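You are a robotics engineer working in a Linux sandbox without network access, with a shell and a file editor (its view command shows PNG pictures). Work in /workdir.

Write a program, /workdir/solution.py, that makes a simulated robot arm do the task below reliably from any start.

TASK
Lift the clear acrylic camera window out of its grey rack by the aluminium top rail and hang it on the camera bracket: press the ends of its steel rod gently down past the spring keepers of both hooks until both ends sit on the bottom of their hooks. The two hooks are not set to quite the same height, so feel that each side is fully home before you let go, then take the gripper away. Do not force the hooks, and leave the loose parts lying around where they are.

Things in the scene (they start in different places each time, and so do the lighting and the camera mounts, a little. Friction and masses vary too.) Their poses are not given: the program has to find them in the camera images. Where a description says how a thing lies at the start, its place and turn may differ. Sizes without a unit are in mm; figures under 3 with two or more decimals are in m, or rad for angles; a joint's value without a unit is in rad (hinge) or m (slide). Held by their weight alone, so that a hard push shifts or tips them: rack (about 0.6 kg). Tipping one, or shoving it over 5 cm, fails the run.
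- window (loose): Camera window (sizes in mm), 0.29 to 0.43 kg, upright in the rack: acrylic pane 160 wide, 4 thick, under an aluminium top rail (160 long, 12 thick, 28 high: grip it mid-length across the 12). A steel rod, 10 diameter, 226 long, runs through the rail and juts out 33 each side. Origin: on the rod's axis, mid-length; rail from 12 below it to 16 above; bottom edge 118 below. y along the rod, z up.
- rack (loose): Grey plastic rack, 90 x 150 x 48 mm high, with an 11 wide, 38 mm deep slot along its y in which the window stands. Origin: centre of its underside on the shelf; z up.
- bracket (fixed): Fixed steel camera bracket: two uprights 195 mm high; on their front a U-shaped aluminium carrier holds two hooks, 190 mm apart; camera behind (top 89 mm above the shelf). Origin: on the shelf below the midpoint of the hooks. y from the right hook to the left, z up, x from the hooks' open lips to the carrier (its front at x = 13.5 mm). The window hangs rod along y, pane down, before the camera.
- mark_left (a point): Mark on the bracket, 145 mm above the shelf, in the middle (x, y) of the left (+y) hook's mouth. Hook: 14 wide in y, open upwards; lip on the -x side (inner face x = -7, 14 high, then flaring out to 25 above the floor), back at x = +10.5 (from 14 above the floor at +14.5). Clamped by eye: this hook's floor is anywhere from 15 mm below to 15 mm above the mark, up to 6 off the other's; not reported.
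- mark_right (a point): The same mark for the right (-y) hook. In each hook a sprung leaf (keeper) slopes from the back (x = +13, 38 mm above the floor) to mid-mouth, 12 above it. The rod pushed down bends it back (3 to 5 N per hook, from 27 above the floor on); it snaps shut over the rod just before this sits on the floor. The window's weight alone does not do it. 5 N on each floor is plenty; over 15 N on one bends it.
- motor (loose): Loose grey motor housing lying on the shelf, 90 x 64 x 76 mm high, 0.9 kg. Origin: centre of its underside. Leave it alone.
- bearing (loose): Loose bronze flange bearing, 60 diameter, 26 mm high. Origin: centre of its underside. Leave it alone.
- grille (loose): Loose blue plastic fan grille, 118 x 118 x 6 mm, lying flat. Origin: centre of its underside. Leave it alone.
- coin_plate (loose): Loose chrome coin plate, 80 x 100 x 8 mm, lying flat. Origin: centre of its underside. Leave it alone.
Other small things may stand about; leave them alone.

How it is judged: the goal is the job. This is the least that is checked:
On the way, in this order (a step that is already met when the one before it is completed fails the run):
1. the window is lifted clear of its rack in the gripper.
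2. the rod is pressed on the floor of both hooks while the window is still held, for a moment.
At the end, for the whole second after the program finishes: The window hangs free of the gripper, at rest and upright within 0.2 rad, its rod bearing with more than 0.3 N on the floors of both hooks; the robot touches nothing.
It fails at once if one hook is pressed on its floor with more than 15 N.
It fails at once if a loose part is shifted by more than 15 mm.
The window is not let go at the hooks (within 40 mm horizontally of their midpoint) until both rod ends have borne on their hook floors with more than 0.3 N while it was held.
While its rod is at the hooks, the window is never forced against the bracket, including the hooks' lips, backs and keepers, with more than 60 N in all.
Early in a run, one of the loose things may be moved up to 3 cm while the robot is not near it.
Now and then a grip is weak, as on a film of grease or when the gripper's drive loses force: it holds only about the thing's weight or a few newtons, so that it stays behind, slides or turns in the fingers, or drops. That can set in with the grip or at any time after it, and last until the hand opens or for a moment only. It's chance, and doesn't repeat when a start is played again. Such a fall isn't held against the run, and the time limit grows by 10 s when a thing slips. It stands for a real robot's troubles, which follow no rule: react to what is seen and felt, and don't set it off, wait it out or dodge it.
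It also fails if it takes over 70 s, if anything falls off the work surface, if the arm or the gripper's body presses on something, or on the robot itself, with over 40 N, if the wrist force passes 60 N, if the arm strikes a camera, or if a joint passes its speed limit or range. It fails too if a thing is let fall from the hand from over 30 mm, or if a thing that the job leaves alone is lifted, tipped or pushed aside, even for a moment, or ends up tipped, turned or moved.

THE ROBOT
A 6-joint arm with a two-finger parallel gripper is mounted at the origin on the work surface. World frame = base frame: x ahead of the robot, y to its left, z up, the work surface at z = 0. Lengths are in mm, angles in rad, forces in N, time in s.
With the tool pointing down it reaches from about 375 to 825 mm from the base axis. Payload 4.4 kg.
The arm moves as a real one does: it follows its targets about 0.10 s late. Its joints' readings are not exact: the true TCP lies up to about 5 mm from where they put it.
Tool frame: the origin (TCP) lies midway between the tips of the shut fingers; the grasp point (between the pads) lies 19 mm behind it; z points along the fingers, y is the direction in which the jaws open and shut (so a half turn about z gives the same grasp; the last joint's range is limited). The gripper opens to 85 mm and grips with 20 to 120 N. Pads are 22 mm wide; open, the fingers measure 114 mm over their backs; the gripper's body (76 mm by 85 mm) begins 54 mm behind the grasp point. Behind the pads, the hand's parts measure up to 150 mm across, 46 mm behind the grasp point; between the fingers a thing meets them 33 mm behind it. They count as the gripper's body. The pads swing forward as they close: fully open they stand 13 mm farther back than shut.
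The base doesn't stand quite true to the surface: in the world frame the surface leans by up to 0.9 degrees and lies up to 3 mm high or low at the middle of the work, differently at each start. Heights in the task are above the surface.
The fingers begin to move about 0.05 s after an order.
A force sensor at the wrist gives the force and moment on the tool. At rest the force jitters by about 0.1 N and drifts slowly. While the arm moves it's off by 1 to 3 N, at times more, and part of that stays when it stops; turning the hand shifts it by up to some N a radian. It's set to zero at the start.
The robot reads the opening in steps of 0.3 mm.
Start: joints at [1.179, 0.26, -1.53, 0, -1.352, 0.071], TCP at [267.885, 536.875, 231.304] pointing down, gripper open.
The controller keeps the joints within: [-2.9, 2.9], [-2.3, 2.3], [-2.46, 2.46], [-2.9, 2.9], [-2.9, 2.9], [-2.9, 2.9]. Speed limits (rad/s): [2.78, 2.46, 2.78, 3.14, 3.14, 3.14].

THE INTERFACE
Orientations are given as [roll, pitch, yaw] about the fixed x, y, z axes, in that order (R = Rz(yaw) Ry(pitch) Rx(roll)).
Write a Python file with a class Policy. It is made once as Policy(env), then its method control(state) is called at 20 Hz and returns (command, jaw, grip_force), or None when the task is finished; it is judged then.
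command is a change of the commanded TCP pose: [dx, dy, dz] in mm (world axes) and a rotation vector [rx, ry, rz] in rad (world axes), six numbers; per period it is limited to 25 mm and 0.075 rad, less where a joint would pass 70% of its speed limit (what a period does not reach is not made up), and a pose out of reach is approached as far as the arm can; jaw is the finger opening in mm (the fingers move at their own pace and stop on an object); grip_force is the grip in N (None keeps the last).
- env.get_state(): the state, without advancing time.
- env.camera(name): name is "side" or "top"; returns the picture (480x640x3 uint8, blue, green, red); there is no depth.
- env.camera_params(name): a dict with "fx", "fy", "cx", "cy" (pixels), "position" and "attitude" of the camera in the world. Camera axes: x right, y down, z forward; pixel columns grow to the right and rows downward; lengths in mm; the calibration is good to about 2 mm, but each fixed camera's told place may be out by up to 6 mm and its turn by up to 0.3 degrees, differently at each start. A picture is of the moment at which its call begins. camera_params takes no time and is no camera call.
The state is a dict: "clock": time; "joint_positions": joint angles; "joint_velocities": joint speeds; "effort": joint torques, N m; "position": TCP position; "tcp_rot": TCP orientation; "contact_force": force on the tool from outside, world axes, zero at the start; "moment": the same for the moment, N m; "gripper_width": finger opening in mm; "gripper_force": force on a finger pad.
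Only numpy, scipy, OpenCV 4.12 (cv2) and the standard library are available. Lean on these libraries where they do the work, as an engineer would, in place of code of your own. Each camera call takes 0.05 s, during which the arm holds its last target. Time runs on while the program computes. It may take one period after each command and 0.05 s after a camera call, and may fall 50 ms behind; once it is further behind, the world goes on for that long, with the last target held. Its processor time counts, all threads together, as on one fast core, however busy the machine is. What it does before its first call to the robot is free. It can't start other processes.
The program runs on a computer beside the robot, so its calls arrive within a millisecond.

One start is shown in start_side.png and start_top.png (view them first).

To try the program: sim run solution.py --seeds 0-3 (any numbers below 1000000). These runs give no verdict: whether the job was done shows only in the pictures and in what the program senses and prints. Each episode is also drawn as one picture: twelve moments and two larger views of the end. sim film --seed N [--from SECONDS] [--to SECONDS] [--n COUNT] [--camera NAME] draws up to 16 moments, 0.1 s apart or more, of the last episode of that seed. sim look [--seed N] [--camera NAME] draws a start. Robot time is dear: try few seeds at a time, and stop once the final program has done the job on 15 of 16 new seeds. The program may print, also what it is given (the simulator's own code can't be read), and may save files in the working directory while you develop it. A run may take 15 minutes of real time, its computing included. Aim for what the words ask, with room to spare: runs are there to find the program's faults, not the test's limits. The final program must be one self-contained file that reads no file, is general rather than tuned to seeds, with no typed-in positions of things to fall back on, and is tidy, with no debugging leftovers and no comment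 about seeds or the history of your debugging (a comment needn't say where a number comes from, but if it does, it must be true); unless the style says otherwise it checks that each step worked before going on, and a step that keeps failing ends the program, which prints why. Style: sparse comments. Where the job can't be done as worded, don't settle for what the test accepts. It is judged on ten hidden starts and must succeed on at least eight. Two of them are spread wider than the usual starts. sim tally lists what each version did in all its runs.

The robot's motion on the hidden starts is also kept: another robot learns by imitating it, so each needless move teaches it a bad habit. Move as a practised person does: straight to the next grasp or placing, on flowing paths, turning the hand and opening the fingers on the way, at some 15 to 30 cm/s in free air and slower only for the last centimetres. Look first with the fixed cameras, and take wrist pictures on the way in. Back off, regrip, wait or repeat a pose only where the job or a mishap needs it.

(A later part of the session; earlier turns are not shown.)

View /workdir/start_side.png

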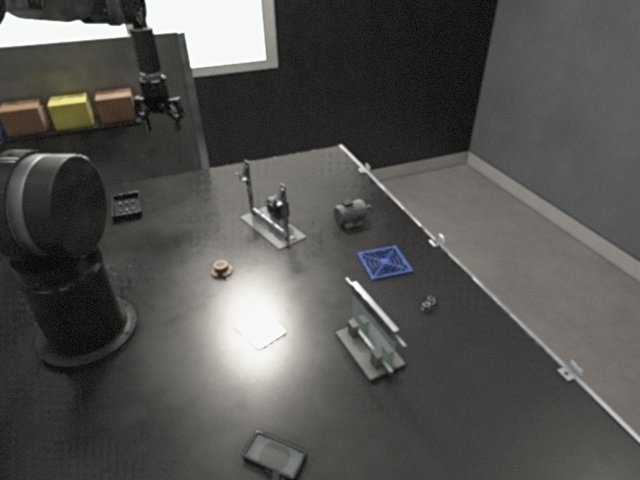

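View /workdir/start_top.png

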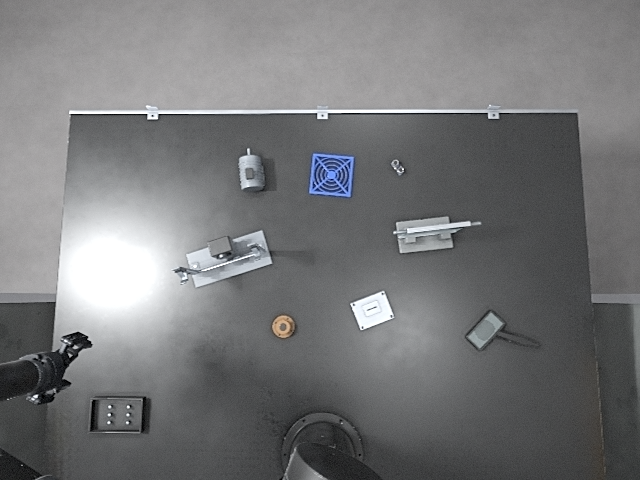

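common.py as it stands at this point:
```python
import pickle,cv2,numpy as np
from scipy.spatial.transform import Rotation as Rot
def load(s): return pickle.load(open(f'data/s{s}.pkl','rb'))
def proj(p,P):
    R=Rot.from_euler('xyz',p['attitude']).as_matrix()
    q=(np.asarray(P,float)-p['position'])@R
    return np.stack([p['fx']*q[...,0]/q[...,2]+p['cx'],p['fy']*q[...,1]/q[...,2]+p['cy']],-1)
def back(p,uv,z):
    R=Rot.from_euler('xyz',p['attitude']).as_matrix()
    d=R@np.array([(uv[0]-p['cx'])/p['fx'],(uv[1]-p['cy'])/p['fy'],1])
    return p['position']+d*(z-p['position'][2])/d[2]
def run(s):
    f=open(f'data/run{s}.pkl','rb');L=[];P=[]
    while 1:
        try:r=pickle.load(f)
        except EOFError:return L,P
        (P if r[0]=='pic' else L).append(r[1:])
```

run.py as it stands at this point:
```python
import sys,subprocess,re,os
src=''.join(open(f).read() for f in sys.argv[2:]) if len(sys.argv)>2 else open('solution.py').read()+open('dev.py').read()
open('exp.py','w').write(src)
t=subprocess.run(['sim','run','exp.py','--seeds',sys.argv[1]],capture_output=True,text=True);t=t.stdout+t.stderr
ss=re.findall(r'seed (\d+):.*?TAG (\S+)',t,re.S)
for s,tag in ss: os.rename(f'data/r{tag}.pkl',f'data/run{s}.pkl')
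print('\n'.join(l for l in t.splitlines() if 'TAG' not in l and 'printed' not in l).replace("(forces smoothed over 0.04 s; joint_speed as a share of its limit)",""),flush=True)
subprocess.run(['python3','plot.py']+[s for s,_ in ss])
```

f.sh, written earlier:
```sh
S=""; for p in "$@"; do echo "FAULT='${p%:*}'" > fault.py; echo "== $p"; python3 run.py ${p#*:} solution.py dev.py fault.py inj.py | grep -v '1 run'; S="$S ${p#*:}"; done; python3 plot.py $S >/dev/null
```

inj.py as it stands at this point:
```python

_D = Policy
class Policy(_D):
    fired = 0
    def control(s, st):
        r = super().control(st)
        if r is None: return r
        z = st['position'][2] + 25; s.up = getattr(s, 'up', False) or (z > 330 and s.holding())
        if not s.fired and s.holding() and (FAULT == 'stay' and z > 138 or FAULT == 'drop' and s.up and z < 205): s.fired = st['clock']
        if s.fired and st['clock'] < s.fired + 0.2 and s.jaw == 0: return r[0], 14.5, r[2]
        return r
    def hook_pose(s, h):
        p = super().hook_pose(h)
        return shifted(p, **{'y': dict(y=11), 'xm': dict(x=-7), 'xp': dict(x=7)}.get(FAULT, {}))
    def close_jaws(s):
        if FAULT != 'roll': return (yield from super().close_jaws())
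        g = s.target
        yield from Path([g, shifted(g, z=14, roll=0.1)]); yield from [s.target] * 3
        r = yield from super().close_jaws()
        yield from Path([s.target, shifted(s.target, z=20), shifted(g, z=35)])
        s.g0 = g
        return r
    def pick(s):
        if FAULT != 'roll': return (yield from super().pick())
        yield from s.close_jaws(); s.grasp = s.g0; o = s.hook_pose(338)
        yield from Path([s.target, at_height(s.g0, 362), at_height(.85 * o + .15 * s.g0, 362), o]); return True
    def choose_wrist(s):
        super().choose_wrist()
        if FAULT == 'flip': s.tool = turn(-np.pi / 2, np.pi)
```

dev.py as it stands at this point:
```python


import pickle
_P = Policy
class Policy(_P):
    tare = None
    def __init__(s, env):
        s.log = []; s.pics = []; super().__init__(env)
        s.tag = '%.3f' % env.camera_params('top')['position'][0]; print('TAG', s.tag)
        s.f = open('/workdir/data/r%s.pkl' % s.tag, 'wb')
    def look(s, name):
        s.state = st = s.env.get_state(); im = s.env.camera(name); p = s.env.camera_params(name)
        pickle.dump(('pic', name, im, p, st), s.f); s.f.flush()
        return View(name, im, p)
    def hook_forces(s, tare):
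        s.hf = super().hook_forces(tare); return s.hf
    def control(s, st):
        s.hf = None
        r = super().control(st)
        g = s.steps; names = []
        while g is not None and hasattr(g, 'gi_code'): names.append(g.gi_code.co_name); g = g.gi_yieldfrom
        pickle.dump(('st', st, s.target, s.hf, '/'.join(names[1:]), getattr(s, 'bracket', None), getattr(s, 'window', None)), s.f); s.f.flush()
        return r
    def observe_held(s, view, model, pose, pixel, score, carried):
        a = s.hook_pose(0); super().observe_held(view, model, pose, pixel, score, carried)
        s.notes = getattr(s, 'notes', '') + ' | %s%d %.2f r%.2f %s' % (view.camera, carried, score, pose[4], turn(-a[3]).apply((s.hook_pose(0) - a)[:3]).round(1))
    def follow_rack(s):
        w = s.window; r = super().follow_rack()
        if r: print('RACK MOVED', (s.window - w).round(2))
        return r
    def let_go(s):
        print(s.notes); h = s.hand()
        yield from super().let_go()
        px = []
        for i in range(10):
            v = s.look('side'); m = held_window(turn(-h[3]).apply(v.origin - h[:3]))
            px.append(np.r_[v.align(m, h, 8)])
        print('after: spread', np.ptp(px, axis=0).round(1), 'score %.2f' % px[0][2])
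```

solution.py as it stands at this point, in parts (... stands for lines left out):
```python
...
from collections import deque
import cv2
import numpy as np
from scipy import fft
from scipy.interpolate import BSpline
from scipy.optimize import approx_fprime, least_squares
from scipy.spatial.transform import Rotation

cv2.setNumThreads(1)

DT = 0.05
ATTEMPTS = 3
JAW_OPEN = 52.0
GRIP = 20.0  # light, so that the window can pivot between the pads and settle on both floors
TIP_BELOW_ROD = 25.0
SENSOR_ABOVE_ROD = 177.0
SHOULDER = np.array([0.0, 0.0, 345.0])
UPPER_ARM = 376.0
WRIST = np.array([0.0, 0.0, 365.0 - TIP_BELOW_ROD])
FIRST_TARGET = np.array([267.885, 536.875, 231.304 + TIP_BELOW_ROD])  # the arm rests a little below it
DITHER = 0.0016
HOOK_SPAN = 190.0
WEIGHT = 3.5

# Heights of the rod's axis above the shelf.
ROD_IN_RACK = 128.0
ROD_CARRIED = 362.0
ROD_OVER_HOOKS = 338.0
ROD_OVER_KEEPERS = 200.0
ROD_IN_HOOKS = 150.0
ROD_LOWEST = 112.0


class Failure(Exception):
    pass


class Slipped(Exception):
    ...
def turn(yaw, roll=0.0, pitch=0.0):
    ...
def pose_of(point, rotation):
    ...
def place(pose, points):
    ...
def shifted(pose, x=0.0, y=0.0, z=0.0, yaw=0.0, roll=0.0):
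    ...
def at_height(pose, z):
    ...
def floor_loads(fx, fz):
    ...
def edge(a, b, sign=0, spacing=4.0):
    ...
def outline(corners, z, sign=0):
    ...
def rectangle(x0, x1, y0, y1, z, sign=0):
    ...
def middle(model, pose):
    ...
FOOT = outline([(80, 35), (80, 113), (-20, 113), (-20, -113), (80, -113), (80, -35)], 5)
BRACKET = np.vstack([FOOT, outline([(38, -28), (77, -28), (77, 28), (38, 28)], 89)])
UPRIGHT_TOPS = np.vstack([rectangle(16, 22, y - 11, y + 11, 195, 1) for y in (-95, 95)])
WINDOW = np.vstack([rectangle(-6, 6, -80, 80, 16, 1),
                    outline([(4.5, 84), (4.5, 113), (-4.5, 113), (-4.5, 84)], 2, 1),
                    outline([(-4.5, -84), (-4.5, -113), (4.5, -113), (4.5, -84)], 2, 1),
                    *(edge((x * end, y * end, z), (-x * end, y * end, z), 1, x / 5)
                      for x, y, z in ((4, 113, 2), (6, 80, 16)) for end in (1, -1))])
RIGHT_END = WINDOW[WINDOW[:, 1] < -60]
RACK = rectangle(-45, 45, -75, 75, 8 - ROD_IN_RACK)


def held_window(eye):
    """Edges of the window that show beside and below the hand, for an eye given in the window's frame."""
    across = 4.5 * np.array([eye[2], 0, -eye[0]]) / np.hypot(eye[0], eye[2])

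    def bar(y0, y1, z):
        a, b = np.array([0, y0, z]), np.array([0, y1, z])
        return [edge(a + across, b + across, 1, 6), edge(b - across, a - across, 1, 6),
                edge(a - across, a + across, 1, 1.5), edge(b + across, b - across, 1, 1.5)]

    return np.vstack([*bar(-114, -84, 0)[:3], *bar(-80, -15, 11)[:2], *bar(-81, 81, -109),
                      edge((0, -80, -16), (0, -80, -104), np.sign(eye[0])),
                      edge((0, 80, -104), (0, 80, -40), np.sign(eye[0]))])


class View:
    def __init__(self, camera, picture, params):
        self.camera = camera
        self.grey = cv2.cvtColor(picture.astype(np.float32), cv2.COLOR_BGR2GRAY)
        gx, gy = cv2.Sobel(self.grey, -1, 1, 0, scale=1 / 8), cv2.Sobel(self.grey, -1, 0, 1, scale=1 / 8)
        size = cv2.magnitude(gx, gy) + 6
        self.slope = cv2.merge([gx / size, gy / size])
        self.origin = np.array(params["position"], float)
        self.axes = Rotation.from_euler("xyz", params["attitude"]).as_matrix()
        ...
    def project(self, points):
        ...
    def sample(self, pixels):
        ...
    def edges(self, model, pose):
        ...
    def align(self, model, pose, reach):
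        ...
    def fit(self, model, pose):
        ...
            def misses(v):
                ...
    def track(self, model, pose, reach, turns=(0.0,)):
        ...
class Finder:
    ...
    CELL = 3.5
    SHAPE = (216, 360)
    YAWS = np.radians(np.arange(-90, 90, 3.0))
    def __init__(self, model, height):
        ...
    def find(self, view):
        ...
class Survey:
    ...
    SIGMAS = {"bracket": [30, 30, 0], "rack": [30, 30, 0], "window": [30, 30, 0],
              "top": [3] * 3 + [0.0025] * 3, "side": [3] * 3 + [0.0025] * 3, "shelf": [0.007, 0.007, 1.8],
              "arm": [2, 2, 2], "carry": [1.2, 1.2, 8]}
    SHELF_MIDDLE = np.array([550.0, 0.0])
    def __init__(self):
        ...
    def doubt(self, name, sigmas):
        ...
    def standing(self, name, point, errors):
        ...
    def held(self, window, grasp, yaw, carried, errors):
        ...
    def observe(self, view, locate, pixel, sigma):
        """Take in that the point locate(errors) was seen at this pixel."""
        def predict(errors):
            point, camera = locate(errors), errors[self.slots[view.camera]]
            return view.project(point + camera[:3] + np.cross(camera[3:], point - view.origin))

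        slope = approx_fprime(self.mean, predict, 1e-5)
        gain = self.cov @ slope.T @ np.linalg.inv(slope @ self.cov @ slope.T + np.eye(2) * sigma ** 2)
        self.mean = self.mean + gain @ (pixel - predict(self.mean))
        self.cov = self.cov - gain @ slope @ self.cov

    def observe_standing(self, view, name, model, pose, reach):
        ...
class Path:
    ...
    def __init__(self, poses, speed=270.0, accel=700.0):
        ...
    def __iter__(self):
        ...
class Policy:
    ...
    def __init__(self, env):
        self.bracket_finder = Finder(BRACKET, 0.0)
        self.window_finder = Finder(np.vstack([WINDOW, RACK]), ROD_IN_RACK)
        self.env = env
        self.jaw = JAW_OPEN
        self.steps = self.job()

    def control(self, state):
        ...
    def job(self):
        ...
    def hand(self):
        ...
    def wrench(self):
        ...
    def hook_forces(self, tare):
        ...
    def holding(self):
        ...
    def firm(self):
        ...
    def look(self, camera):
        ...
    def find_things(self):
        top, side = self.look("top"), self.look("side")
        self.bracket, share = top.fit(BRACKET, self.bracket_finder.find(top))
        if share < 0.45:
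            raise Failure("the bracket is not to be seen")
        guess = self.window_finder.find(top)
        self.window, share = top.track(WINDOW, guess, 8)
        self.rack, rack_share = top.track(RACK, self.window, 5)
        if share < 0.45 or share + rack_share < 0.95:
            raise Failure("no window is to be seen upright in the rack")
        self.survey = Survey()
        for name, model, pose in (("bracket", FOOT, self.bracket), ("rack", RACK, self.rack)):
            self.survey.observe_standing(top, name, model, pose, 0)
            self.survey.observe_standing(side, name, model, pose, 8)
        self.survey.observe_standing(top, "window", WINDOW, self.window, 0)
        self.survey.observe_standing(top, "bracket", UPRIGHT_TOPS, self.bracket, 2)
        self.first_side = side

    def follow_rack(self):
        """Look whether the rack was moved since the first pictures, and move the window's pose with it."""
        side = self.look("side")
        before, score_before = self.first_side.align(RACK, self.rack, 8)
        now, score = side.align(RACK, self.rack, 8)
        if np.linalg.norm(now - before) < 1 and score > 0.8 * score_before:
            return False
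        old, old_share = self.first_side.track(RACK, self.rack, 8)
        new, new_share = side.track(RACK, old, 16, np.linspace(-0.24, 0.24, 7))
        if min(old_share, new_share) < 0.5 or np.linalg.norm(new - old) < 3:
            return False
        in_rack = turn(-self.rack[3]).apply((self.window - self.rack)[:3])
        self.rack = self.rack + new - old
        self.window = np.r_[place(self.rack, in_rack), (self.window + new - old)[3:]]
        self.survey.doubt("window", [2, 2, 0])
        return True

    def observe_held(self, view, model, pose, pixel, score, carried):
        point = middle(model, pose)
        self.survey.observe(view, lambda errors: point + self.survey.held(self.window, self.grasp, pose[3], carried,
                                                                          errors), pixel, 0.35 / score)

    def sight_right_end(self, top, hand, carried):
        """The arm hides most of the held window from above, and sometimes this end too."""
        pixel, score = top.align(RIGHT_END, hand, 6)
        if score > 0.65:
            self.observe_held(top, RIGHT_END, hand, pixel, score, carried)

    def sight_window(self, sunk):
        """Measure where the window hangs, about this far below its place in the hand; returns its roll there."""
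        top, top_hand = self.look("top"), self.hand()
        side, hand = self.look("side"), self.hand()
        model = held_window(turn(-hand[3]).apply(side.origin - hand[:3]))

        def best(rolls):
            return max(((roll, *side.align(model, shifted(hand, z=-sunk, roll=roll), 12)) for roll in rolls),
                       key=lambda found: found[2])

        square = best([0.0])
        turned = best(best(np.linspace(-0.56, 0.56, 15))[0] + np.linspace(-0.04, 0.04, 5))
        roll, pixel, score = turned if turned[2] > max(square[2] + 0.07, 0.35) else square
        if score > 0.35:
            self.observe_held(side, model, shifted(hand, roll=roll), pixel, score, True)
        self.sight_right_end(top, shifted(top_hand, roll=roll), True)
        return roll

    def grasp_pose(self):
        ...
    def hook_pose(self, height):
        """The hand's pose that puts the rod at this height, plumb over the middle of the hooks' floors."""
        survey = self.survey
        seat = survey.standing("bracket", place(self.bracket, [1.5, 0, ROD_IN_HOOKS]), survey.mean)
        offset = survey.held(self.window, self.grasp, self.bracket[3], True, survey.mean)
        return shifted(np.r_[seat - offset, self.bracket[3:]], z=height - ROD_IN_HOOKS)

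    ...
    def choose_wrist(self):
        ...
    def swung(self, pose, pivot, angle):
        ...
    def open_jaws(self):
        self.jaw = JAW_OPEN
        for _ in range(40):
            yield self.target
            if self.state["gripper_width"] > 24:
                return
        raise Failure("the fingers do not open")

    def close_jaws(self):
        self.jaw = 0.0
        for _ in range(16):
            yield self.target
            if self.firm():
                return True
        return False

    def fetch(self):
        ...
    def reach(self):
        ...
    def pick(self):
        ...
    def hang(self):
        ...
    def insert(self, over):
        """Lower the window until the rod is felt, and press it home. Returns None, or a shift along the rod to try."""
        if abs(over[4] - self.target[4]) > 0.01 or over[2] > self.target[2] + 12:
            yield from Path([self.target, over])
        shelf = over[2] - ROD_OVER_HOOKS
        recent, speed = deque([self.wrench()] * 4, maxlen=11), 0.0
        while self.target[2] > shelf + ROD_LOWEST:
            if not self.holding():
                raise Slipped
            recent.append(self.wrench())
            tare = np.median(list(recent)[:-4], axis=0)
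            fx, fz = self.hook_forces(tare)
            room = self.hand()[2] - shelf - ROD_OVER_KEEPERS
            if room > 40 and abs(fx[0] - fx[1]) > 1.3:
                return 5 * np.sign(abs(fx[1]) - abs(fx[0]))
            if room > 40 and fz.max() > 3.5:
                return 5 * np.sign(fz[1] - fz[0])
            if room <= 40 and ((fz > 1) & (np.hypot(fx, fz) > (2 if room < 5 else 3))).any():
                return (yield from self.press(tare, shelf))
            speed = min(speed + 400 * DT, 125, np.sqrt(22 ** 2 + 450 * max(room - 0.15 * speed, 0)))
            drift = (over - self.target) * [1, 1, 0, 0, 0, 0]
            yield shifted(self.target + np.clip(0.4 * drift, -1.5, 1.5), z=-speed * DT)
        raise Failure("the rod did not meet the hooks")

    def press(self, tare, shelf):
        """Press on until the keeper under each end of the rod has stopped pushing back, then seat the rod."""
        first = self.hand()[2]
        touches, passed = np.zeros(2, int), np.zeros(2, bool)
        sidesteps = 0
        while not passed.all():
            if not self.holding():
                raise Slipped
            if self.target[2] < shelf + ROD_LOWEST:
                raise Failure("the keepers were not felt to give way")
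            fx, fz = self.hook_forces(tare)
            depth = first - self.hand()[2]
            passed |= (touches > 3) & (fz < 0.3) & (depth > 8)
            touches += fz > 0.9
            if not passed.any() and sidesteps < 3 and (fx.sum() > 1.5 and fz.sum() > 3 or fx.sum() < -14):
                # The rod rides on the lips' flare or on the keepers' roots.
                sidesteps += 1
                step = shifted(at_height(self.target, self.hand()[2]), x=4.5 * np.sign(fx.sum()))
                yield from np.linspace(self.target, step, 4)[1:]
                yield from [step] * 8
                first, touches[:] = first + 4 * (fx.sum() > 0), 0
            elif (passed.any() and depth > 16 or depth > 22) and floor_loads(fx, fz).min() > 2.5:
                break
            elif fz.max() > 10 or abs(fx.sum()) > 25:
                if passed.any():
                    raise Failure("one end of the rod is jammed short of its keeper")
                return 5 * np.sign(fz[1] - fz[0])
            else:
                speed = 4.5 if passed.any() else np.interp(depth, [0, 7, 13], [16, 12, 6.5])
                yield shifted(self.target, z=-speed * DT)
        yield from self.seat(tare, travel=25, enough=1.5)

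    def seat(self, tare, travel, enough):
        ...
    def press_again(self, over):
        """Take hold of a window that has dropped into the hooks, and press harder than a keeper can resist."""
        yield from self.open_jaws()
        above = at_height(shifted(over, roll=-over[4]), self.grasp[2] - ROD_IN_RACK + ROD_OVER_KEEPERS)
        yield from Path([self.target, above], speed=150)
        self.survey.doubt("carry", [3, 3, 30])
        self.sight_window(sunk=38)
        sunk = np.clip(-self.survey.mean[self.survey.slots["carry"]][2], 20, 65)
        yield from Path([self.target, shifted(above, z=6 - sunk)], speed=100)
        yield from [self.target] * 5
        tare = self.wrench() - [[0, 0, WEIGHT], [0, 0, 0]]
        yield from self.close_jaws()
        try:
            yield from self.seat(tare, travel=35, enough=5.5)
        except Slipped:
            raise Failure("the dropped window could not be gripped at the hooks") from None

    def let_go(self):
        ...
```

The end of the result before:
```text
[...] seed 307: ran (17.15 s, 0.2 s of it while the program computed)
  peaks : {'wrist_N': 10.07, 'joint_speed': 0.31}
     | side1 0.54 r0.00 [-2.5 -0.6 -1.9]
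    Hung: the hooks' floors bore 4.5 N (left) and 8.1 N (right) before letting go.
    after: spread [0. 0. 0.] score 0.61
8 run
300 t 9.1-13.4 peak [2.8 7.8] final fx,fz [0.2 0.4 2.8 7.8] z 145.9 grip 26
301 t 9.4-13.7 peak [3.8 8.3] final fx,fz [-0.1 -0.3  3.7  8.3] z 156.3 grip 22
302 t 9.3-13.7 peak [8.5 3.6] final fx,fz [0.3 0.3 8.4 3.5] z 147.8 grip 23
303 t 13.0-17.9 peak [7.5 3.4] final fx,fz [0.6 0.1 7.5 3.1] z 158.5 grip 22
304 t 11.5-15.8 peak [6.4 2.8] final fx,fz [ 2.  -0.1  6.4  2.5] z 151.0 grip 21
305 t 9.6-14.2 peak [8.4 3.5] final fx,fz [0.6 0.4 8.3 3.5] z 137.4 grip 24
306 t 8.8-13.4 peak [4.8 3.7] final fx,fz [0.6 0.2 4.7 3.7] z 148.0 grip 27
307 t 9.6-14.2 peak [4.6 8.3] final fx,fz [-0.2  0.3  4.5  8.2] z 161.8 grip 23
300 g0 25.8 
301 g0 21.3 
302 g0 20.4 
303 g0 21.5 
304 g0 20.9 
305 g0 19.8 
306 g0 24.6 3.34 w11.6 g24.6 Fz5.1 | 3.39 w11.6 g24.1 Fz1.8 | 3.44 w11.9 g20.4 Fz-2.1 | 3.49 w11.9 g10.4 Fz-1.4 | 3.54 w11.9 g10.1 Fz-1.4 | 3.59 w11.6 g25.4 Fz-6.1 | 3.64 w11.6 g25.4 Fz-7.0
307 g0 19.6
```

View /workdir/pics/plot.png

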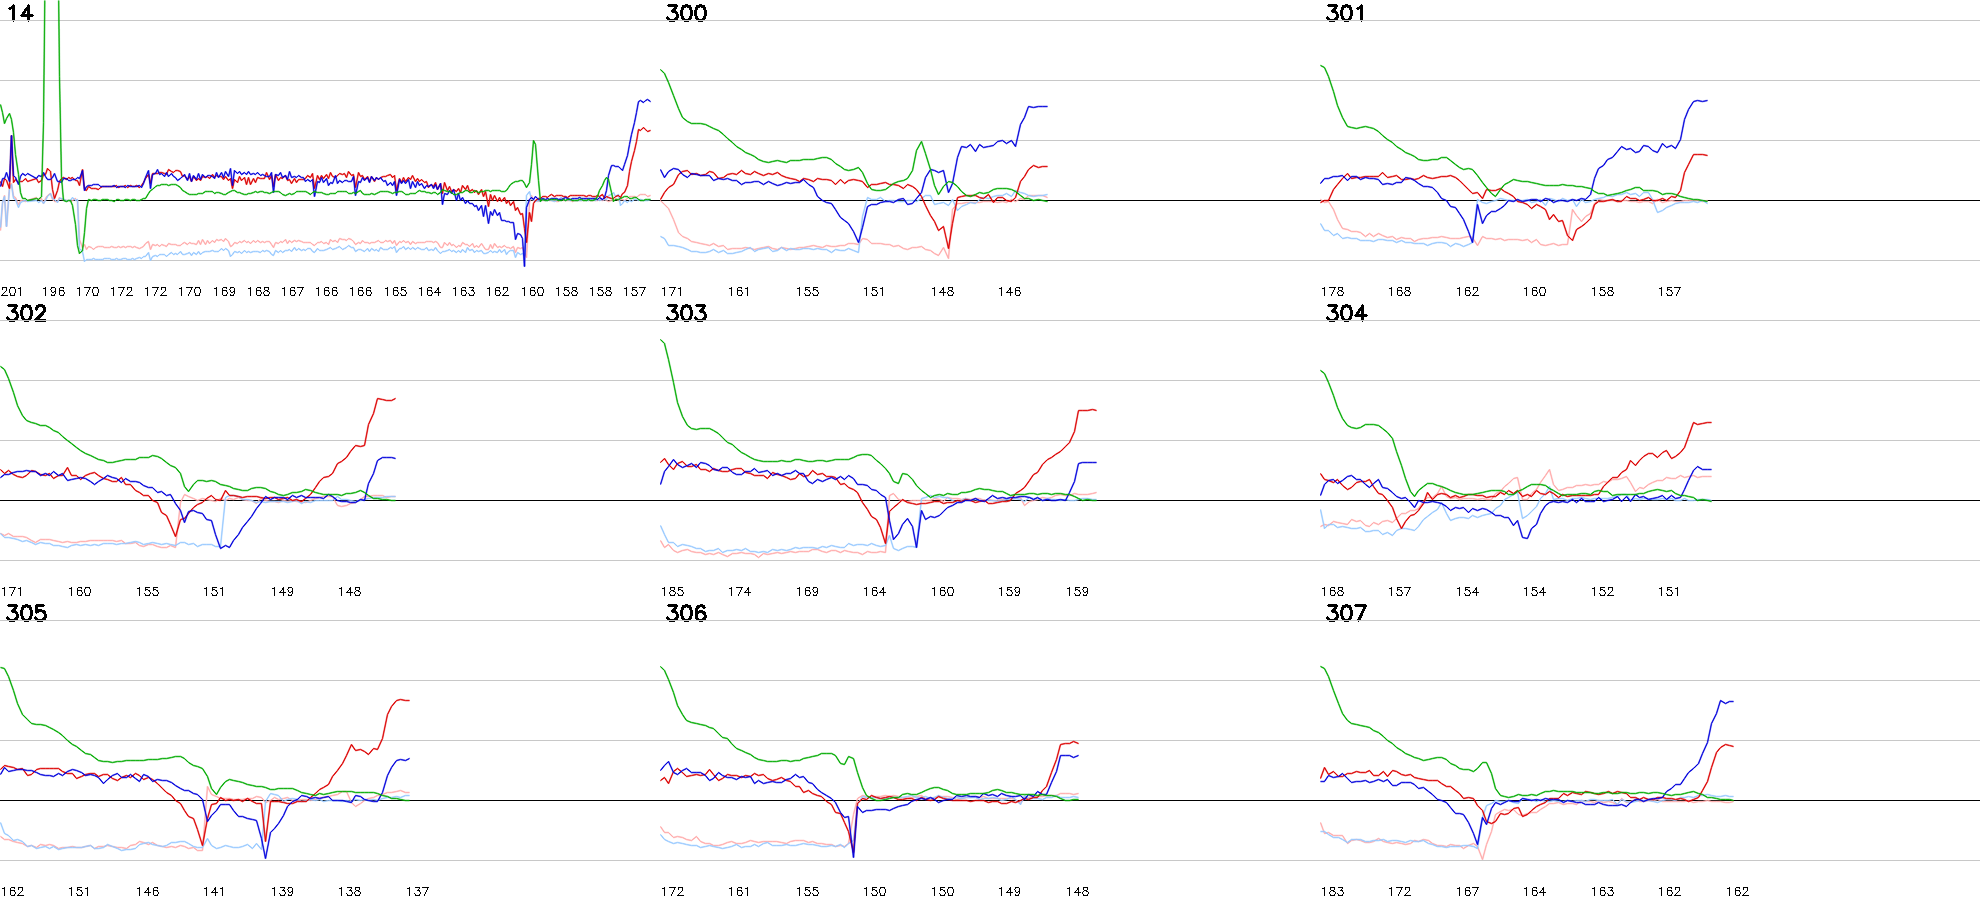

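```bash
cd /workdir; cat > rolls.py <<'E'
from common import run
from solution import *
import sys
def hand(st,k=1):
    r=Rotation.from_euler('xyz',st['tcp_rot'])*turn(k*np.pi/2,np.pi).inv();h=pose_of(st['position']+r.apply([0,0,25]),r)
    return h if abs(h[3])<1.6 else hand(st,-1)
r=[]
for s in '1 4 5 6 7 9 28 15 11 12 13 14 16 8 10 300 301 302 303 304 305 306 307 o2 2 0 3'.split():
    L,P=run(s)
    for n,im,p,st in [q for q in P if q[0]=='side' and q[3]['gripper_width']<20]+(P[-1:] if s=='303' else []):
        S=View(n,im,p);h=hand(st);e=turn(-h[3]).apply(S.origin-h[:3]);m=held_window(e);R=np.arange(-28,29)*.02
        q=np.array([S.align(m,shifted(h,z=-12,roll=a),12)[1] for a in R]);far=abs(R)>.05
        print(s,'view %.2f q0 %.2f best %.2f at %.2f; far %.2f at %.2f'%(e[0]/np.linalg.norm(e),q[28],q.max(),R[q.argmax()],q[far].max(),R[far][q[far].argmax()]),(S.align(m,shifted(h,z=-12),12)[0]-S.project(middle(m,h))).round(1))
        if s=='303': r.append(cv2.resize(cv2.getRectSubPix(im,(170,170),tuple(S.project(h[:3]-[0,0,70]))),(510,510),interpolation=cv2.INTER_CUBIC))
cv2.imwrite('pics/e.png',np.hstack(r))
E
python3 rolls.py
```

View /workdir/pics/e.png

```text
1 view -0.34 q0 0.65 best 0.65 at 0.00; far 0.60 at -0.06 [0.3 1.3]
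4 view 0.27 q0 0.63 best 0.64 at -0.04; far 0.62 at -0.06 [-1.2 -0.1]
5 view -0.19 q0 0.69 best 0.70 at -0.02; far 0.68 at -0.06 [-1.6 -2.1]
6 view -0.24 q0 0.50 best 0.50 at 0.02; far 0.46 at 0.06 [-0.1 -2.1]
7 view -0.49 q0 0.71 best 0.73 at -0.02; far 0.68 at -0.06 [-1.9 -3.8]
9 view -0.40 q0 0.76 best 0.77 at -0.02; far 0.71 at -0.06 [-3.2  1. ]
28 view -0.72 q0 0.63 best 0.63 at 0.00; far 0.55 at -0.06 [ 1.3 -0.9]
15 view 0.25 q0 0.57 best 0.57 at 0.02; far 0.55 at 0.06 [-0.3  1.2]
11 view 0.41 q0 0.69 best 0.71 at -0.02; far 0.65 at -0.06 [-1.1 -1.7]
12 view -0.32 q0 0.67 best 0.69 at -0.02; far 0.65 at -0.06 [-1.2  0. ]
13 view -0.43 q0 0.49 best 0.74 at -0.10; far 0.74 at -0.10 [1.3 6.5]
14 view -0.52 q0 0.68 best 0.70 at -0.02; far 0.66 at -0.06 [0.5 1.3]
16 view -0.60 q0 0.67 best 0.71 at -0.02; far 0.67 at -0.06 [ 0.7 -2.1]
8 view -0.09 q0 0.52 best 0.52 at -0.02; far 0.50 at -0.06 [0.1 0.1]
10 view -0.41 q0 0.76 best 0.76 at -0.02; far 0.68 at -0.06 [-0.8 -2.5]
10 view -0.41 q0 0.76 best 0.76 at -0.02; far 0.69 at -0.06 [-1.  -2.8]
300 view -0.55 q0 0.74 best 0.76 at -0.02; far 0.73 at -0.06 [ 1.4 -2.5]
301 view 0.31 q0 0.67 best 0.67 at -0.02; far 0.62 at -0.06 [-1.1 -2.4]
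302 view -0.16 q0 0.61 best 0.61 at -0.02; far 0.58 at -0.06 [ 0.9 -0.5]
303 view -0.00 q0 0.33 best 0.46 at -0.42; far 0.46 at -0.42 [-0.1 -4.1]
303 view -0.01 q0 0.43 best 0.45 at -0.30; far 0.45 at -0.30 [-2.6 -5.9]
303 view -0.01 q0 0.37 best 0.38 at 0.56; far 0.38 at 0.56 [ 3.1 -8.4]
304 view 0.09 q0 0.79 best 0.79 at 0.00; far 0.76 at -0.06 [1.3 0.7]
305 view 0.13 q0 0.62 best 0.62 at -0.02; far 0.60 at -0.06 [1.3 1.5]
306 view 0.04 q0 0.73 best 0.74 at -0.02; far 0.72 at -0.06 [-0.7 -1.1]
307 view -0.42 q0 0.54 best 0.55 at 0.04; far 0.52 at 0.06 [ 0.8 -0.4]
o2 view 0.03 q0 0.42 best 0.49 at -0.56; far 0.49 at -0.56 [ 0.4 -0.5]
0 view -0.41 q0 0.81 best 0.81 at 0.00; far 0.70 at -0.06 [-1.2  1.7]
3 view -0.38 q0 0.64 best 0.69 at -0.02; far 0.66 at -0.06 [0.7 0.3]
```

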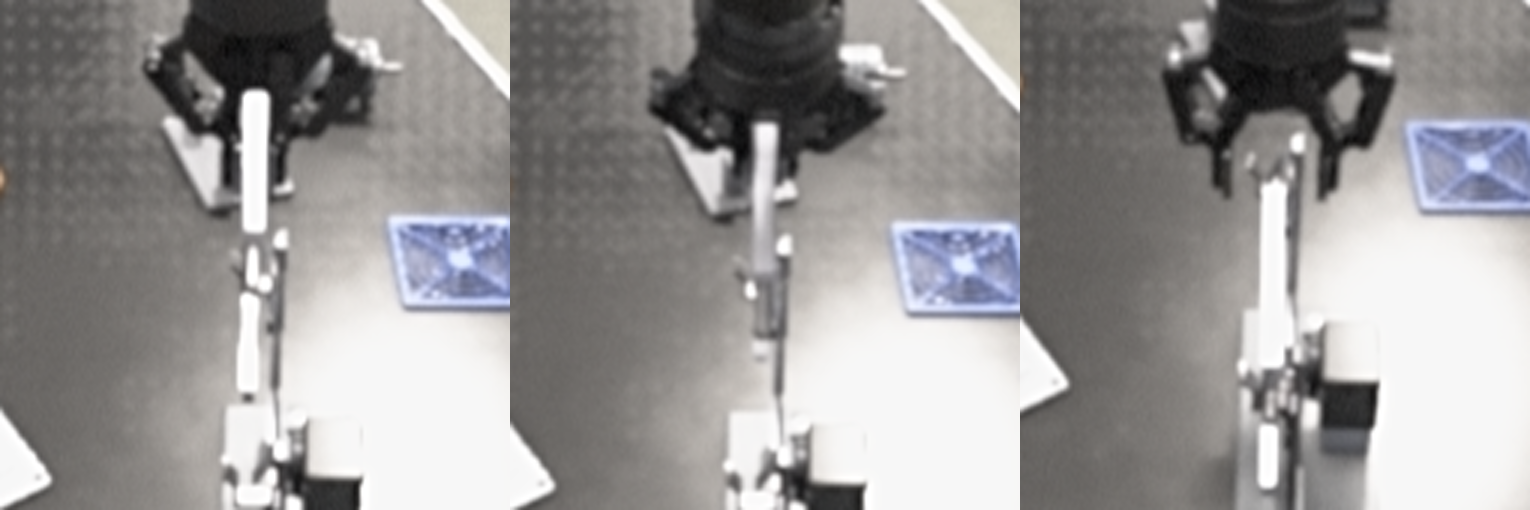

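```bash
cd /workdir; python3 - <<'E'
t=open('solution.py').read()
def R(a,b):
    global t
    assert t.count(a)==1,a
    t=t.replace(a,b)
R('''def held_window(eye):''','''def edge_on(eye):
    return abs(eye[0]) < 0.08 * np.linalg.norm(eye)


def held_window(eye):''')
a=t.index("    return np.vstack([*bar(-114");z=t.index("\n\nclass View")
t=t[:a]+'''    bars = [*bar(-114, -84, 0)[:3], *bar(-80, -15, 11)[:2], *bar(-81, 81, -109)]
    pane = [edge((0, -80, -16), (0, -80, -104), np.sign(eye[0])), edge((0, 80, -104), (0, 80, -40), np.sign(eye[0]))]
    return np.vstack(bars if edge_on(eye) else bars + pane)
'''+t[z:]
R('''        model = held_window(turn(-hand[3]).apply(side.origin - hand[:3]))
''','''        eye = turn(-hand[3]).apply(side.origin - hand[:3])
        model = held_window(eye)
''')
R('''        square = best([0.0])
        turned = best(best(np.linspace(-0.56, 0.56, 15))[0] + np.linspace(-0.04, 0.04, 5))
        roll, pixel, score = turned if turned[2] > max(square[2] + 0.07, 0.35) else square
''','''        roll, pixel, score = best([0.0])
        if not edge_on(eye):
            turned = best(best(np.linspace(-0.56, 0.56, 15))[0] + np.linspace(-0.04, 0.04, 5))
            if turned[2] > max(score + 0.07, 0.5):
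                roll, pixel, score = turned
''')
R('''        return shifted(np.r_[seat - offset''','''        offset[2] -= max(survey.mean[survey.slots["carry"]][2], 0)  # a carried window only slides down
        return shifted(np.r_[seat - offset''')
t=t.replace("shelf + ROD_LOWEST","ROD_LOWEST").replace("tare, shelf)","tare)")
R("ROD_LOWEST = 112.0","ROD_LOWEST = 108.0")
R("        self.first_side = side\n","        self.first_view = side if side.align(RACK, self.rack, 8)[1] > 0.45 else top\n")
a=t.index("    def follow_rack");z=t.index("    def observe_held")
t=t[:a]+t[a:z].replace('side = self.look("side")','view = self.look(self.first_view.camera)').replace("first_side","first_view").replace("side.","view.")+t[z:]
open('solution.py','w').write(t)
t=open('inj.py').read()
t=t.replace("FAULT == 'stay' and z > 138","FAULT == 'stay' and z > 138 or FAULT == 'lose' and z > 350")
t+='''    def find_things(s):
        super().find_things()
        if FAULT == 'move':
            d = np.array([-24, 17, 0.]); s.window[:3] += d; s.rack[:3] += d; s.first_view.origin += d
'''
open('inj.py','w').write(t)
E
bash f.sh none:303 move:37 lose:20
```

```text
== none:303
seed 303: ran (18.11 s, 0.21 s of it while the program computed)
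  peaks : {'wrist_N': 9.93, 'joint_speed': 0.22}
     | top0 0.79 r-0.00 [-2.1 -1.2  0.1] | side1 0.47 r0.00 [ 0.9  1.2 24.5]
    Hung: the hooks' floors bore 8.4 N (left) and 3.6 N (right) before letting go.
    after: spread [12.2  6.6  0. ] score 0.34
seed 303 drawn, picture: /workdir/pics/film_120_303.png
303 t 10.9-15.2 peak [8.5 3.7] final fx,fz [0.8 0.2 8.4 3.7] z 158.5 grip 22
== move:37
seed 37: stopped at 2.86 s: the force at the wrist passed 60 N (2.86 s, 0.18 s of it while the program computed)
  peaks : {'wrist_N': 73.21, 'joint_speed': 0.18}
seed 37 drawn, picture: /workdir/pics/film_121_37.png
== lose:20
seed 20: ran (10.28 s, 0.38 s of it while the program computed)
  peaks : {'wrist_N': 5.09, 'joint_speed': 0.22}
    The window slipped in the fingers.
    Giving up: no window is to be seen upright in the rack
seed 20 drawn, picture: /workdir/pics/film_122_20.png
```

```bash
cd /workdir; python3 - <<'E'
t=open('solution.py').read()
def R(a,b):
    global t
    assert t.count(a)==1,a
    t=t.replace(a,b)
R("JAW_OPEN = 52.0","JAW_WIDE = 80.0\nJAW_OPEN = 45.0")
R("        self.env = env\n        self.jaw = JAW_OPEN","        self.env = env\n        self.jaw = JAW_WIDE")
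R("            self.jaw = JAW_OPEN\n","            self.jaw = JAW_WIDE\n")
R("for _ in range(16):","for _ in range(20):")
R("np.eye(2) * sigma ** 2","np.eye(2) * np.square(sigma)")
a=t.index("    def observe_held");z=t.index("    def sight_right_end")
t=t[:a]+'''    def observe_held(self, view, model, pose, pixel, sigma, carried):
        point = middle(model, pose)

        def locate(errors):
            return point + self.survey.held(self.window, self.grasp, pose[3], carried, errors)

        self.survey.observe(view, locate, pixel, sigma)

'''+t[z:]
R("RIGHT_END, hand, pixel, score, carried","RIGHT_END, hand, pixel, 0.35 / score, carried")
R('''            self.observe_held(side, model, shifted(hand, roll=roll), pixel, score, True)''','''            sigma = [0.35 / score, 8 if edge_on(eye) else 0.35 / score]
            self.observe_held(side, model, shifted(hand, roll=roll), pixel, sigma, True)''')
R("[2], 20, 65)","[2], 30, 65)")
open('solution.py','w').write(t)
t=open('dev.py').read().replace("carried, score, pose","carried, .35/np.min(score), pose");open('dev.py','w').write(t)
t=open('inj.py').read()
t=t.replace("s.first_view.origin += d","""v = s.first_view
            P = place(s.rack, [[x, y, -120] for x in (-80, 80) for y in (-80, 80)]); H = cv2.getPerspectiveTransform(np.float32(v.project(P)), np.float32(v.project(P + d)))
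            s.first_view = View(v.camera, cv2.cvtColor(cv2.warpPerspective(v.grey, H, (640, 480)), 8), s.env.camera_params(v.camera))""")
open('inj.py','w').write(t)
E
bash f.sh move:37 none:15
```

```bash
cd /workdir; sed -n '1,45p;290,$p' solution.py; awk 'length>120' solution.py
```

```text
== move:37
seed 37: ran (17.61 s, 0.26 s of it while the program computed)
  peaks : {'wrist_N': 10.96, 'joint_speed': 0.31}
    RACK MOVED [ 2.379e+01 -1.742e+01  0.000e+00  1.000e-02  0.000e+00  0.000e+00]
     | top0 0.80 r-0.00 [-1.2  0.2 -0. ] | side1 0.74 r-0.04 [ 1.1 -0.6  0.1]
    Hung: the hooks' floors bore 3.1 N (left) and 6.4 N (right) before letting go.
    after: spread [0.4 0.4 0. ] score 0.60
seed 37 drawn, picture: /workdir/pics/film_123_37.png
37 t 8.9-14.7 peak [3.2 6.5] final fx,fz [0.2 0.7 3.  6.5] z 159.0 grip 22
== none:15
seed 15: ran (17.6 s, 0.25 s of it while the program computed)
  peaks : {'wrist_N': 11.98, 'joint_speed': 0.21}
     | top0 0.74 r-0.00 [-2.2 -0.5  0.1] | side1 0.54 r-0.00 [ 1.   0.2 -0.1]
    Hung: the hooks' floors bore 4.0 N (left) and 3.7 N (right) before letting go.
    after: spread [0.2 0.6 0. ] score 0.56
seed 15 drawn, picture: /workdir/pics/film_124_15.png
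15 t 10.1-14.7 peak [4.  3.7] final fx,fz [-0.  -0.2  3.9  3.7] z 138.4 grip 22
```

```text
"""Take the camera window from its rack and hang it in the bracket's hooks.

Units: mm, rad, N, s. A pose is (x, y, z, yaw, roll, pitch); the hand's pose is that of a window held as intended.
"""
from collections import deque

import cv2
import numpy as np
from scipy import fft
from scipy.interpolate import BSpline
from scipy.optimize import approx_fprime, least_squares
from scipy.spatial.transform import Rotation

cv2.setNumThreads(1)

DT = 0.05
ATTEMPTS = 3
JAW_WIDE = 80.0
JAW_OPEN = 45.0
GRIP = 20.0  # light, so that the window can pivot between the pads and settle on both floors
TIP_BELOW_ROD = 25.0
SENSOR_ABOVE_ROD = 177.0
SHOULDER = np.array([0.0, 0.0, 345.0])
UPPER_ARM = 376.0
WRIST = np.array([0.0, 0.0, 365.0 - TIP_BELOW_ROD])
FIRST_TARGET = np.array([267.885, 536.875, 231.304 + TIP_BELOW_ROD])  # the arm rests a little below it
DITHER = 0.0016
HOOK_SPAN = 190.0
WEIGHT = 3.5

# Heights of the rod's axis above the shelf.
ROD_IN_RACK = 128.0
ROD_CARRIED = 362.0
ROD_OVER_HOOKS = 338.0
ROD_OVER_KEEPERS = 200.0
ROD_IN_HOOKS = 150.0
ROD_LOWEST = 108.0


class Failure(Exception):
    pass


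class Slipped(Exception):
    pass

class Policy:
    """The job is a generator that yields the hand's target pose for each period."""

    def __init__(self, env):
        self.bracket_finder = Finder(BRACKET, 0.0)
        self.window_finder = Finder(np.vstack([WINDOW, RACK]), ROD_IN_RACK)
        self.env = env
        self.jaw = JAW_WIDE
        self.steps = self.job()

    def control(self, state):
        self.state = state
        try:
            new = next(self.steps)
        except StopIteration:
            return None
        except Failure as why:
            print("Giving up:", why)
            return None
        old, self.target = self.target, new
        tip = [0, 0, -TIP_BELOW_ROD]
        rotation = turn(*new[3:]) * turn(*old[3:]).inv()
        return np.r_[place(new, tip) - place(old, tip), rotation.as_rotvec()], self.jaw, GRIP

    def job(self):
        self.find_things()
        self.choose_wrist()
        self.start = self.target = np.r_[FIRST_TARGET, self.hand()[3], 0.0, 0.0]
        yield from self.fetch()
        yield from self.hang()
        yield from self.let_go()

    # Sensing

    def hand(self):
        rotation = Rotation.from_euler("xyz", self.state["tcp_rot"]) * self.tool.inv()
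        return pose_of(self.state["position"] + rotation.apply([0, 0, TIP_BELOW_ROD]), rotation)

    def wrench(self):
        return turn(-self.target[3]).apply([self.state["contact_force"], self.state["moment"]])

    def hook_forces(self, tare):
        """Forces along the bracket's x and upwards, each for the rod's left and right end."""
        force, moment = (self.wrench() - tare) * [[1], [1000]]
        sides = np.array([1, -1]) / HOOK_SPAN
        return force[0] / 2 - sides * moment[2], force[2] / 2 + sides * (moment[0] - SENSOR_ABOVE_ROD * force[1])

    def holding(self):
        return 8 < self.state["gripper_width"] < 16

    def firm(self):
        return self.holding() and self.state["gripper_force"] > GRIP / 2

    def look(self, camera):
        self.state = self.env.get_state()
        return View(camera, self.env.camera(camera), self.env.camera_params(camera))

    def find_things(self):
        top, side = self.look("top"), self.look("side")
        self.bracket, share = top.fit(BRACKET, self.bracket_finder.find(top))
        if share < 0.45:
            raise Failure("the bracket is not to be seen")
        guess = self.window_finder.find(top)
        self.window, share = top.track(WINDOW, guess, 8)
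        self.rack, rack_share = top.track(RACK, self.window, 5)
        if share < 0.45 or share + rack_share < 0.95:
            raise Failure("no window is to be seen upright in the rack")
        self.survey = Survey()
        for name, model, pose in (("bracket", FOOT, self.bracket), ("rack", RACK, self.rack)):
            self.survey.observe_standing(top, name, model, pose, 0)
            self.survey.observe_standing(side, name, model, pose, 8)
        self.survey.observe_standing(top, "window", WINDOW, self.window, 0)
        self.survey.observe_standing(top, "bracket", UPRIGHT_TOPS, self.bracket, 2)
        self.first_view = side if side.align(RACK, self.rack, 8)[1] > 0.45 else top

    def follow_rack(self):
        """Look whether the rack was moved since the first pictures, and move the window's pose with it."""
        view = self.look(self.first_view.camera)
        before, score_before = self.first_view.align(RACK, self.rack, 8)
        now, score = view.align(RACK, self.rack, 8)
        if np.linalg.norm(now - before) < 1 and score > 0.8 * score_before:
            return False
        old, old_share = self.first_view.track(RACK, self.rack, 8)
        new, new_share = view.track(RACK, old, 16, np.linspace(-0.24, 0.24, 7))
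        if min(old_share, new_share) < 0.5 or np.linalg.norm(new - old) < 3:
            return False
        in_rack = turn(-self.rack[3]).apply((self.window - self.rack)[:3])
        self.rack = self.rack + new - old
        self.window = np.r_[place(self.rack, in_rack), (self.window + new - old)[3:]]
        self.survey.doubt("window", [2, 2, 0])
        return True

    def observe_held(self, view, model, pose, pixel, sigma, carried):
        point = middle(model, pose)

        def locate(errors):
            return point + self.survey.held(self.window, self.grasp, pose[3], carried, errors)

        self.survey.observe(view, locate, pixel, sigma)

    def sight_right_end(self, top, hand, carried):
        """The arm hides most of the held window from above, and sometimes this end too."""
        pixel, score = top.align(RIGHT_END, hand, 6)
        if score > 0.65:
            self.observe_held(top, RIGHT_END, hand, pixel, 0.35 / score, carried)

    def sight_window(self, sunk):
        """Measure where the window hangs, about this far below its place in the hand; returns its roll there."""
        top, top_hand = self.look("top"), self.hand()
        side, hand = self.look("side"), self.hand()
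        eye = turn(-hand[3]).apply(side.origin - hand[:3])
        model = held_window(eye)

        def best(rolls):
            return max(((roll, *side.align(model, shifted(hand, z=-sunk, roll=roll), 12)) for roll in rolls),
                       key=lambda found: found[2])

        roll, pixel, score = best([0.0])
        if not edge_on(eye):
            turned = best(best(np.linspace(-0.56, 0.56, 15))[0] + np.linspace(-0.04, 0.04, 5))
            if turned[2] > max(score + 0.07, 0.5):
                roll, pixel, score = turned
        if score > 0.35:
            sigma = [0.35 / score, 8 if edge_on(eye) else 0.35 / score]
            self.observe_held(side, model, shifted(hand, roll=roll), pixel, sigma, True)
        self.sight_right_end(top, shifted(top_hand, roll=roll), True)
        return roll

    def grasp_pose(self):
        survey = self.survey
        place_now = survey.standing("window", self.window[:3], survey.mean)
        return np.r_[place_now - survey.mean[survey.slots["arm"]], self.window[3:]]

    def hook_pose(self, height):
        """The hand's pose that puts the rod at this height, plumb over the middle of the hooks' floors."""
        survey = self.survey
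        seat = survey.standing("bracket", place(self.bracket, [1.5, 0, ROD_IN_HOOKS]), survey.mean)
        offset = survey.held(self.window, self.grasp, self.bracket[3], True, survey.mean)
        offset[2] -= max(survey.mean[survey.slots["carry"]][2], 0)  # a carried window only slides down
        return shifted(np.r_[seat - offset, self.bracket[3:]], z=height - ROD_IN_HOOKS)

    # Moving

    def choose_wrist(self):
        """Of the two ways round to hold the rail, take the shorter turn unless the last joint would run out."""
        last_joint = min(np.arctan2(p[1], p[0]) - p[3] - np.pi / 2 for p in (self.window, self.bracket))
        self.tool = turn(np.pi / 2 if last_joint > -2.85 else -np.pi / 2, np.pi)

    def swung(self, pose, pivot, angle):
        """The pose turned about a pivot in the arm's plane."""
        swing = Rotation.from_rotvec(turn(self.state["joint_positions"][0]).apply([0, angle, 0]))
        return pose_of(pivot + swing.apply(pose[:3] - pivot), swing * turn(*pose[3:]))

    def open_jaws(self):
        self.jaw = JAW_OPEN
        for _ in range(40):
            yield self.target
            if self.state["gripper_width"] > 24:
                return
        raise Failure("the fingers do not open")

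    def close_jaws(self):
        self.jaw = 0.0
        for _ in range(20):
            yield self.target
            if self.firm():
                return True
        return False

    def fetch(self):
        for _ in range(ATTEMPTS):
            if (yield from self.reach()) and (yield from self.pick()):
                return
            self.jaw = JAW_WIDE
            yield from Path([self.target, at_height(self.target, max(self.target[2], 300)), self.start])
            self.find_things()
        raise Failure("the window could not be lifted out of its rack")

    def reach(self):
        grasp = self.grasp_pose()
        way = np.array(list(Path([self.target, shifted(grasp, z=180), shifted(grasp, z=20), grasp])))
        near = np.argmax(np.linalg.norm(way - grasp, axis=1) < 130)
        yield from way[:near]
        yield way[near:near + 2].mean(axis=0)  # held for two periods, as the picture takes one
        way = way[near + 2:]
        if self.follow_rack():
            grasp = self.grasp_pose()
            way = Path([self.target, shifted(grasp, z=80), shifted(grasp, z=45), grasp])
        tare = self.wrench()
        for pose in way:
            yield pose
            if (self.wrench() - tare)[0, 2] > 10:
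                print("The hand met something over the rack.")
                return False
        return True

    def pick(self):
        """Grip the rail and carry the window over the hooks; grips again if it stays behind in the slot."""
        grasp = self.target
        for _ in range(ATTEMPTS):
            if (yield from self.close_jaws()):
                top, self.grasp = self.look("top"), self.hand()
                self.sight_right_end(top, self.grasp, False)
                over = self.hook_pose(ROD_OVER_HOOKS)
                for pose in Path([grasp, shifted(grasp, z=70), at_height(grasp, ROD_CARRIED),
                                  at_height(0.85 * over + 0.15 * grasp, ROD_CARRIED), over]):
                    yield pose
                    lifted = self.hand()[2] - grasp[2]
                    if not (self.firm() if lifted < 10 else self.holding()):
                        break
                else:
                    return True
                print("The window slipped in the fingers.")
                if lifted > 85:
                    return False
                if self.holding():
                    yield from Path([self.target, grasp], speed=60)
            elif not self.holding():
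                print("The fingers missed the rail.")
                return False
            self.survey.doubt("window", [2, 2, 0])
            yield from self.open_jaws()
            yield from Path([self.target, grasp], speed=120)
        return False

    def hang(self):
        aside = 0.0
        for _ in range(ATTEMPTS):
            roll = self.sight_window(sunk=12)
            over = shifted(self.hook_pose(ROD_OVER_HOOKS), y=aside, roll=-roll)
            try:
                hindrance = yield from self.insert(over)
            except Slipped:
                print("The window slipped out of the fingers at the hooks.")
                return (yield from self.press_again(over))
            if hindrance is None:
                return
            print("The window caught on the bracket.")
            aside += hindrance
            self.survey.doubt("carry", [0.5, 2, 5])
            yield at_height(self.target, self.hand()[2])
            yield from Path([self.target, at_height(self.target, over[2])], speed=150)
        raise Failure("the window keeps catching on the bracket")

    def insert(self, over):
        """Lower the window until the rod is felt, and press it home. Returns None, or a shift along the rod to try."""
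        if abs(over[4] - self.target[4]) > 0.01 or over[2] > self.target[2] + 12:
            yield from Path([self.target, over])
        shelf = over[2] - ROD_OVER_HOOKS
        recent, speed = deque([self.wrench()] * 4, maxlen=11), 0.0
        while self.target[2] > ROD_LOWEST:
            if not self.holding():
                raise Slipped
            recent.append(self.wrench())
            tare = np.median(list(recent)[:-4], axis=0)
            fx, fz = self.hook_forces(tare)
            room = self.hand()[2] - shelf - ROD_OVER_KEEPERS
            if room > 40 and abs(fx[0] - fx[1]) > 1.3:
                return 5 * np.sign(abs(fx[1]) - abs(fx[0]))
            if room > 40 and fz.max() > 3.5:
                return 5 * np.sign(fz[1] - fz[0])
            if room <= 40 and ((fz > 1) & (np.hypot(fx, fz) > (2 if room < 5 else 3))).any():
                return (yield from self.press(tare))
            speed = min(speed + 400 * DT, 125, np.sqrt(22 ** 2 + 450 * max(room - 0.15 * speed, 0)))
            drift = (over - self.target) * [1, 1, 0, 0, 0, 0]
            yield shifted(self.target + np.clip(0.4 * drift, -1.5, 1.5), z=-speed * DT)
        raise Failure("the rod did not meet the hooks")

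    def press(self, tare):
        """Press on until the keeper under each end of the rod has stopped pushing back, then seat the rod."""
        first = self.hand()[2]
        touches, passed = np.zeros(2, int), np.zeros(2, bool)
        sidesteps = 0
        while not passed.all():
            if not self.holding():
                raise Slipped
            if self.target[2] < ROD_LOWEST:
                raise Failure("the keepers were not felt to give way")
            fx, fz = self.hook_forces(tare)
            depth = first - self.hand()[2]
            passed |= (touches > 3) & (fz < 0.3) & (depth > 8)
            touches += fz > 0.9
            if not passed.any() and sidesteps < 3 and (fx.sum() > 1.5 and fz.sum() > 3 or fx.sum() < -14):
                # The rod rides on the lips' flare or on the keepers' roots.
                sidesteps += 1
                step = shifted(at_height(self.target, self.hand()[2]), x=4.5 * np.sign(fx.sum()))
                yield from np.linspace(self.target, step, 4)[1:]
                yield from [step] * 8
                first, touches[:] = first + 4 * (fx.sum() > 0), 0
            elif (passed.any() and depth > 16 or depth > 22) and floor_loads(fx, fz).min() > 2.5:
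                break
            elif fz.max() > 10 or abs(fx.sum()) > 25:
                if passed.any():
                    raise Failure("one end of the rod is jammed short of its keeper")
                return 5 * np.sign(fz[1] - fz[0])
            else:
                speed = 4.5 if passed.any() else np.interp(depth, [0, 7, 13], [16, 12, 6.5])
                yield shifted(self.target, z=-speed * DT)
        yield from self.seat(tare, travel=25, enough=1.5)

    def seat(self, tare, travel, enough):
        """Creep down until both ends of the rod bear on their floors.

        Slow joints stick and then lurch. So the elbow rests, the shoulder lowers the rod, kept free by a dither
        of its target, and the wrist keeps the rod's way plumb.
        """
        pose, dither, stops = self.swung(self.hand(), SHOULDER, 0.0003), DITHER, 0
        first, speed, snapping = pose[2], 2.5, False
        last_z, last_bend = first, self.state["joint_positions"][2] - 0.0002
        while stops < ATTEMPTS and pose[2] > first - travel:
            if not self.holding():
                raise Slipped
            fx, fz = self.hook_forces(tare)
            loads = floor_loads(fx, fz)
            if loads.min() > enough or loads.max() > 11 or abs(fx.sum()) > 25:
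                pose, felt = self.hand(), []
                for _ in range(6):
                    yield self.swung(pose, SHOULDER, -DITHER)
                    felt.append(self.hook_forces(tare))
                fx, self.loads = np.mean(felt[2:], axis=0)
                if floor_loads(fx, self.loads).min() > enough - 0.4:
                    return
                stops += 1
            if fz.min() < -1.5:
                speed, snapping = 2.5, True
            elif snapping and fx.min() > -1.5 or pose[2] < first - 5:
                speed = 1.2
            swivel, lean, bend = self.state["joint_positions"][:3]
            elbow = SHOULDER + turn(swivel, pitch=lean).apply([0, 0, UPPER_ARM])
            pose, last_bend = self.swung(pose, elbow, last_bend - bend), bend
            radius, hand_z = np.hypot(*pose[:2]), self.hand()[2]
            if last_z - hand_z > (speed + 2.5) * DT:  # a lurch is starting: take the target's lead away
                pose = self.swung(pose, SHOULDER, min(pose[2] - hand_z, 0) / radius)
            angle, last_z = speed * DT / radius, hand_z
            pose = self.swung(pose, place(pose, WRIST), -angle * (SHOULDER[2] - pose[2]) / WRIST[2])
            pose, dither = self.swung(pose, SHOULDER, angle), -dither
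            yield self.swung(pose, SHOULDER, dither)
        raise Failure("the rod was not felt to bear on both hooks' floors")

    def press_again(self, over):
        """Take hold of a window that has dropped into the hooks, and press harder than a keeper can resist."""
        yield from self.open_jaws()
        above = at_height(shifted(over, roll=-over[4]), self.grasp[2] - ROD_IN_RACK + ROD_OVER_KEEPERS)
        yield from Path([self.target, above], speed=150)
        self.survey.doubt("carry", [3, 3, 30])
        self.sight_window(sunk=38)
        sunk = np.clip(-self.survey.mean[self.survey.slots["carry"]][2], 30, 65)
        yield from Path([self.target, shifted(above, z=6 - sunk)], speed=100)
        yield from [self.target] * 5
        tare = self.wrench() - [[0, 0, WEIGHT], [0, 0, 0]]
        yield from self.close_jaws()
        try:
            yield from self.seat(tare, travel=35, enough=5.5)
        except Slipped:
            raise Failure("the dropped window could not be gripped at the hooks") from None

    def let_go(self):
        yield from self.open_jaws()
        yield self.target
        tare = self.wrench()
        for pose in Path([self.target, shifted(self.target, z=100)]):
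            yield pose
            if abs((self.wrench() - tare)[0, 2]) > 10:
                raise Failure("the open hand is caught on the window")
        print("Hung: the hooks' floors bore %.1f N (left) and %.1f N (right) before letting go." % tuple(self.loads))
```

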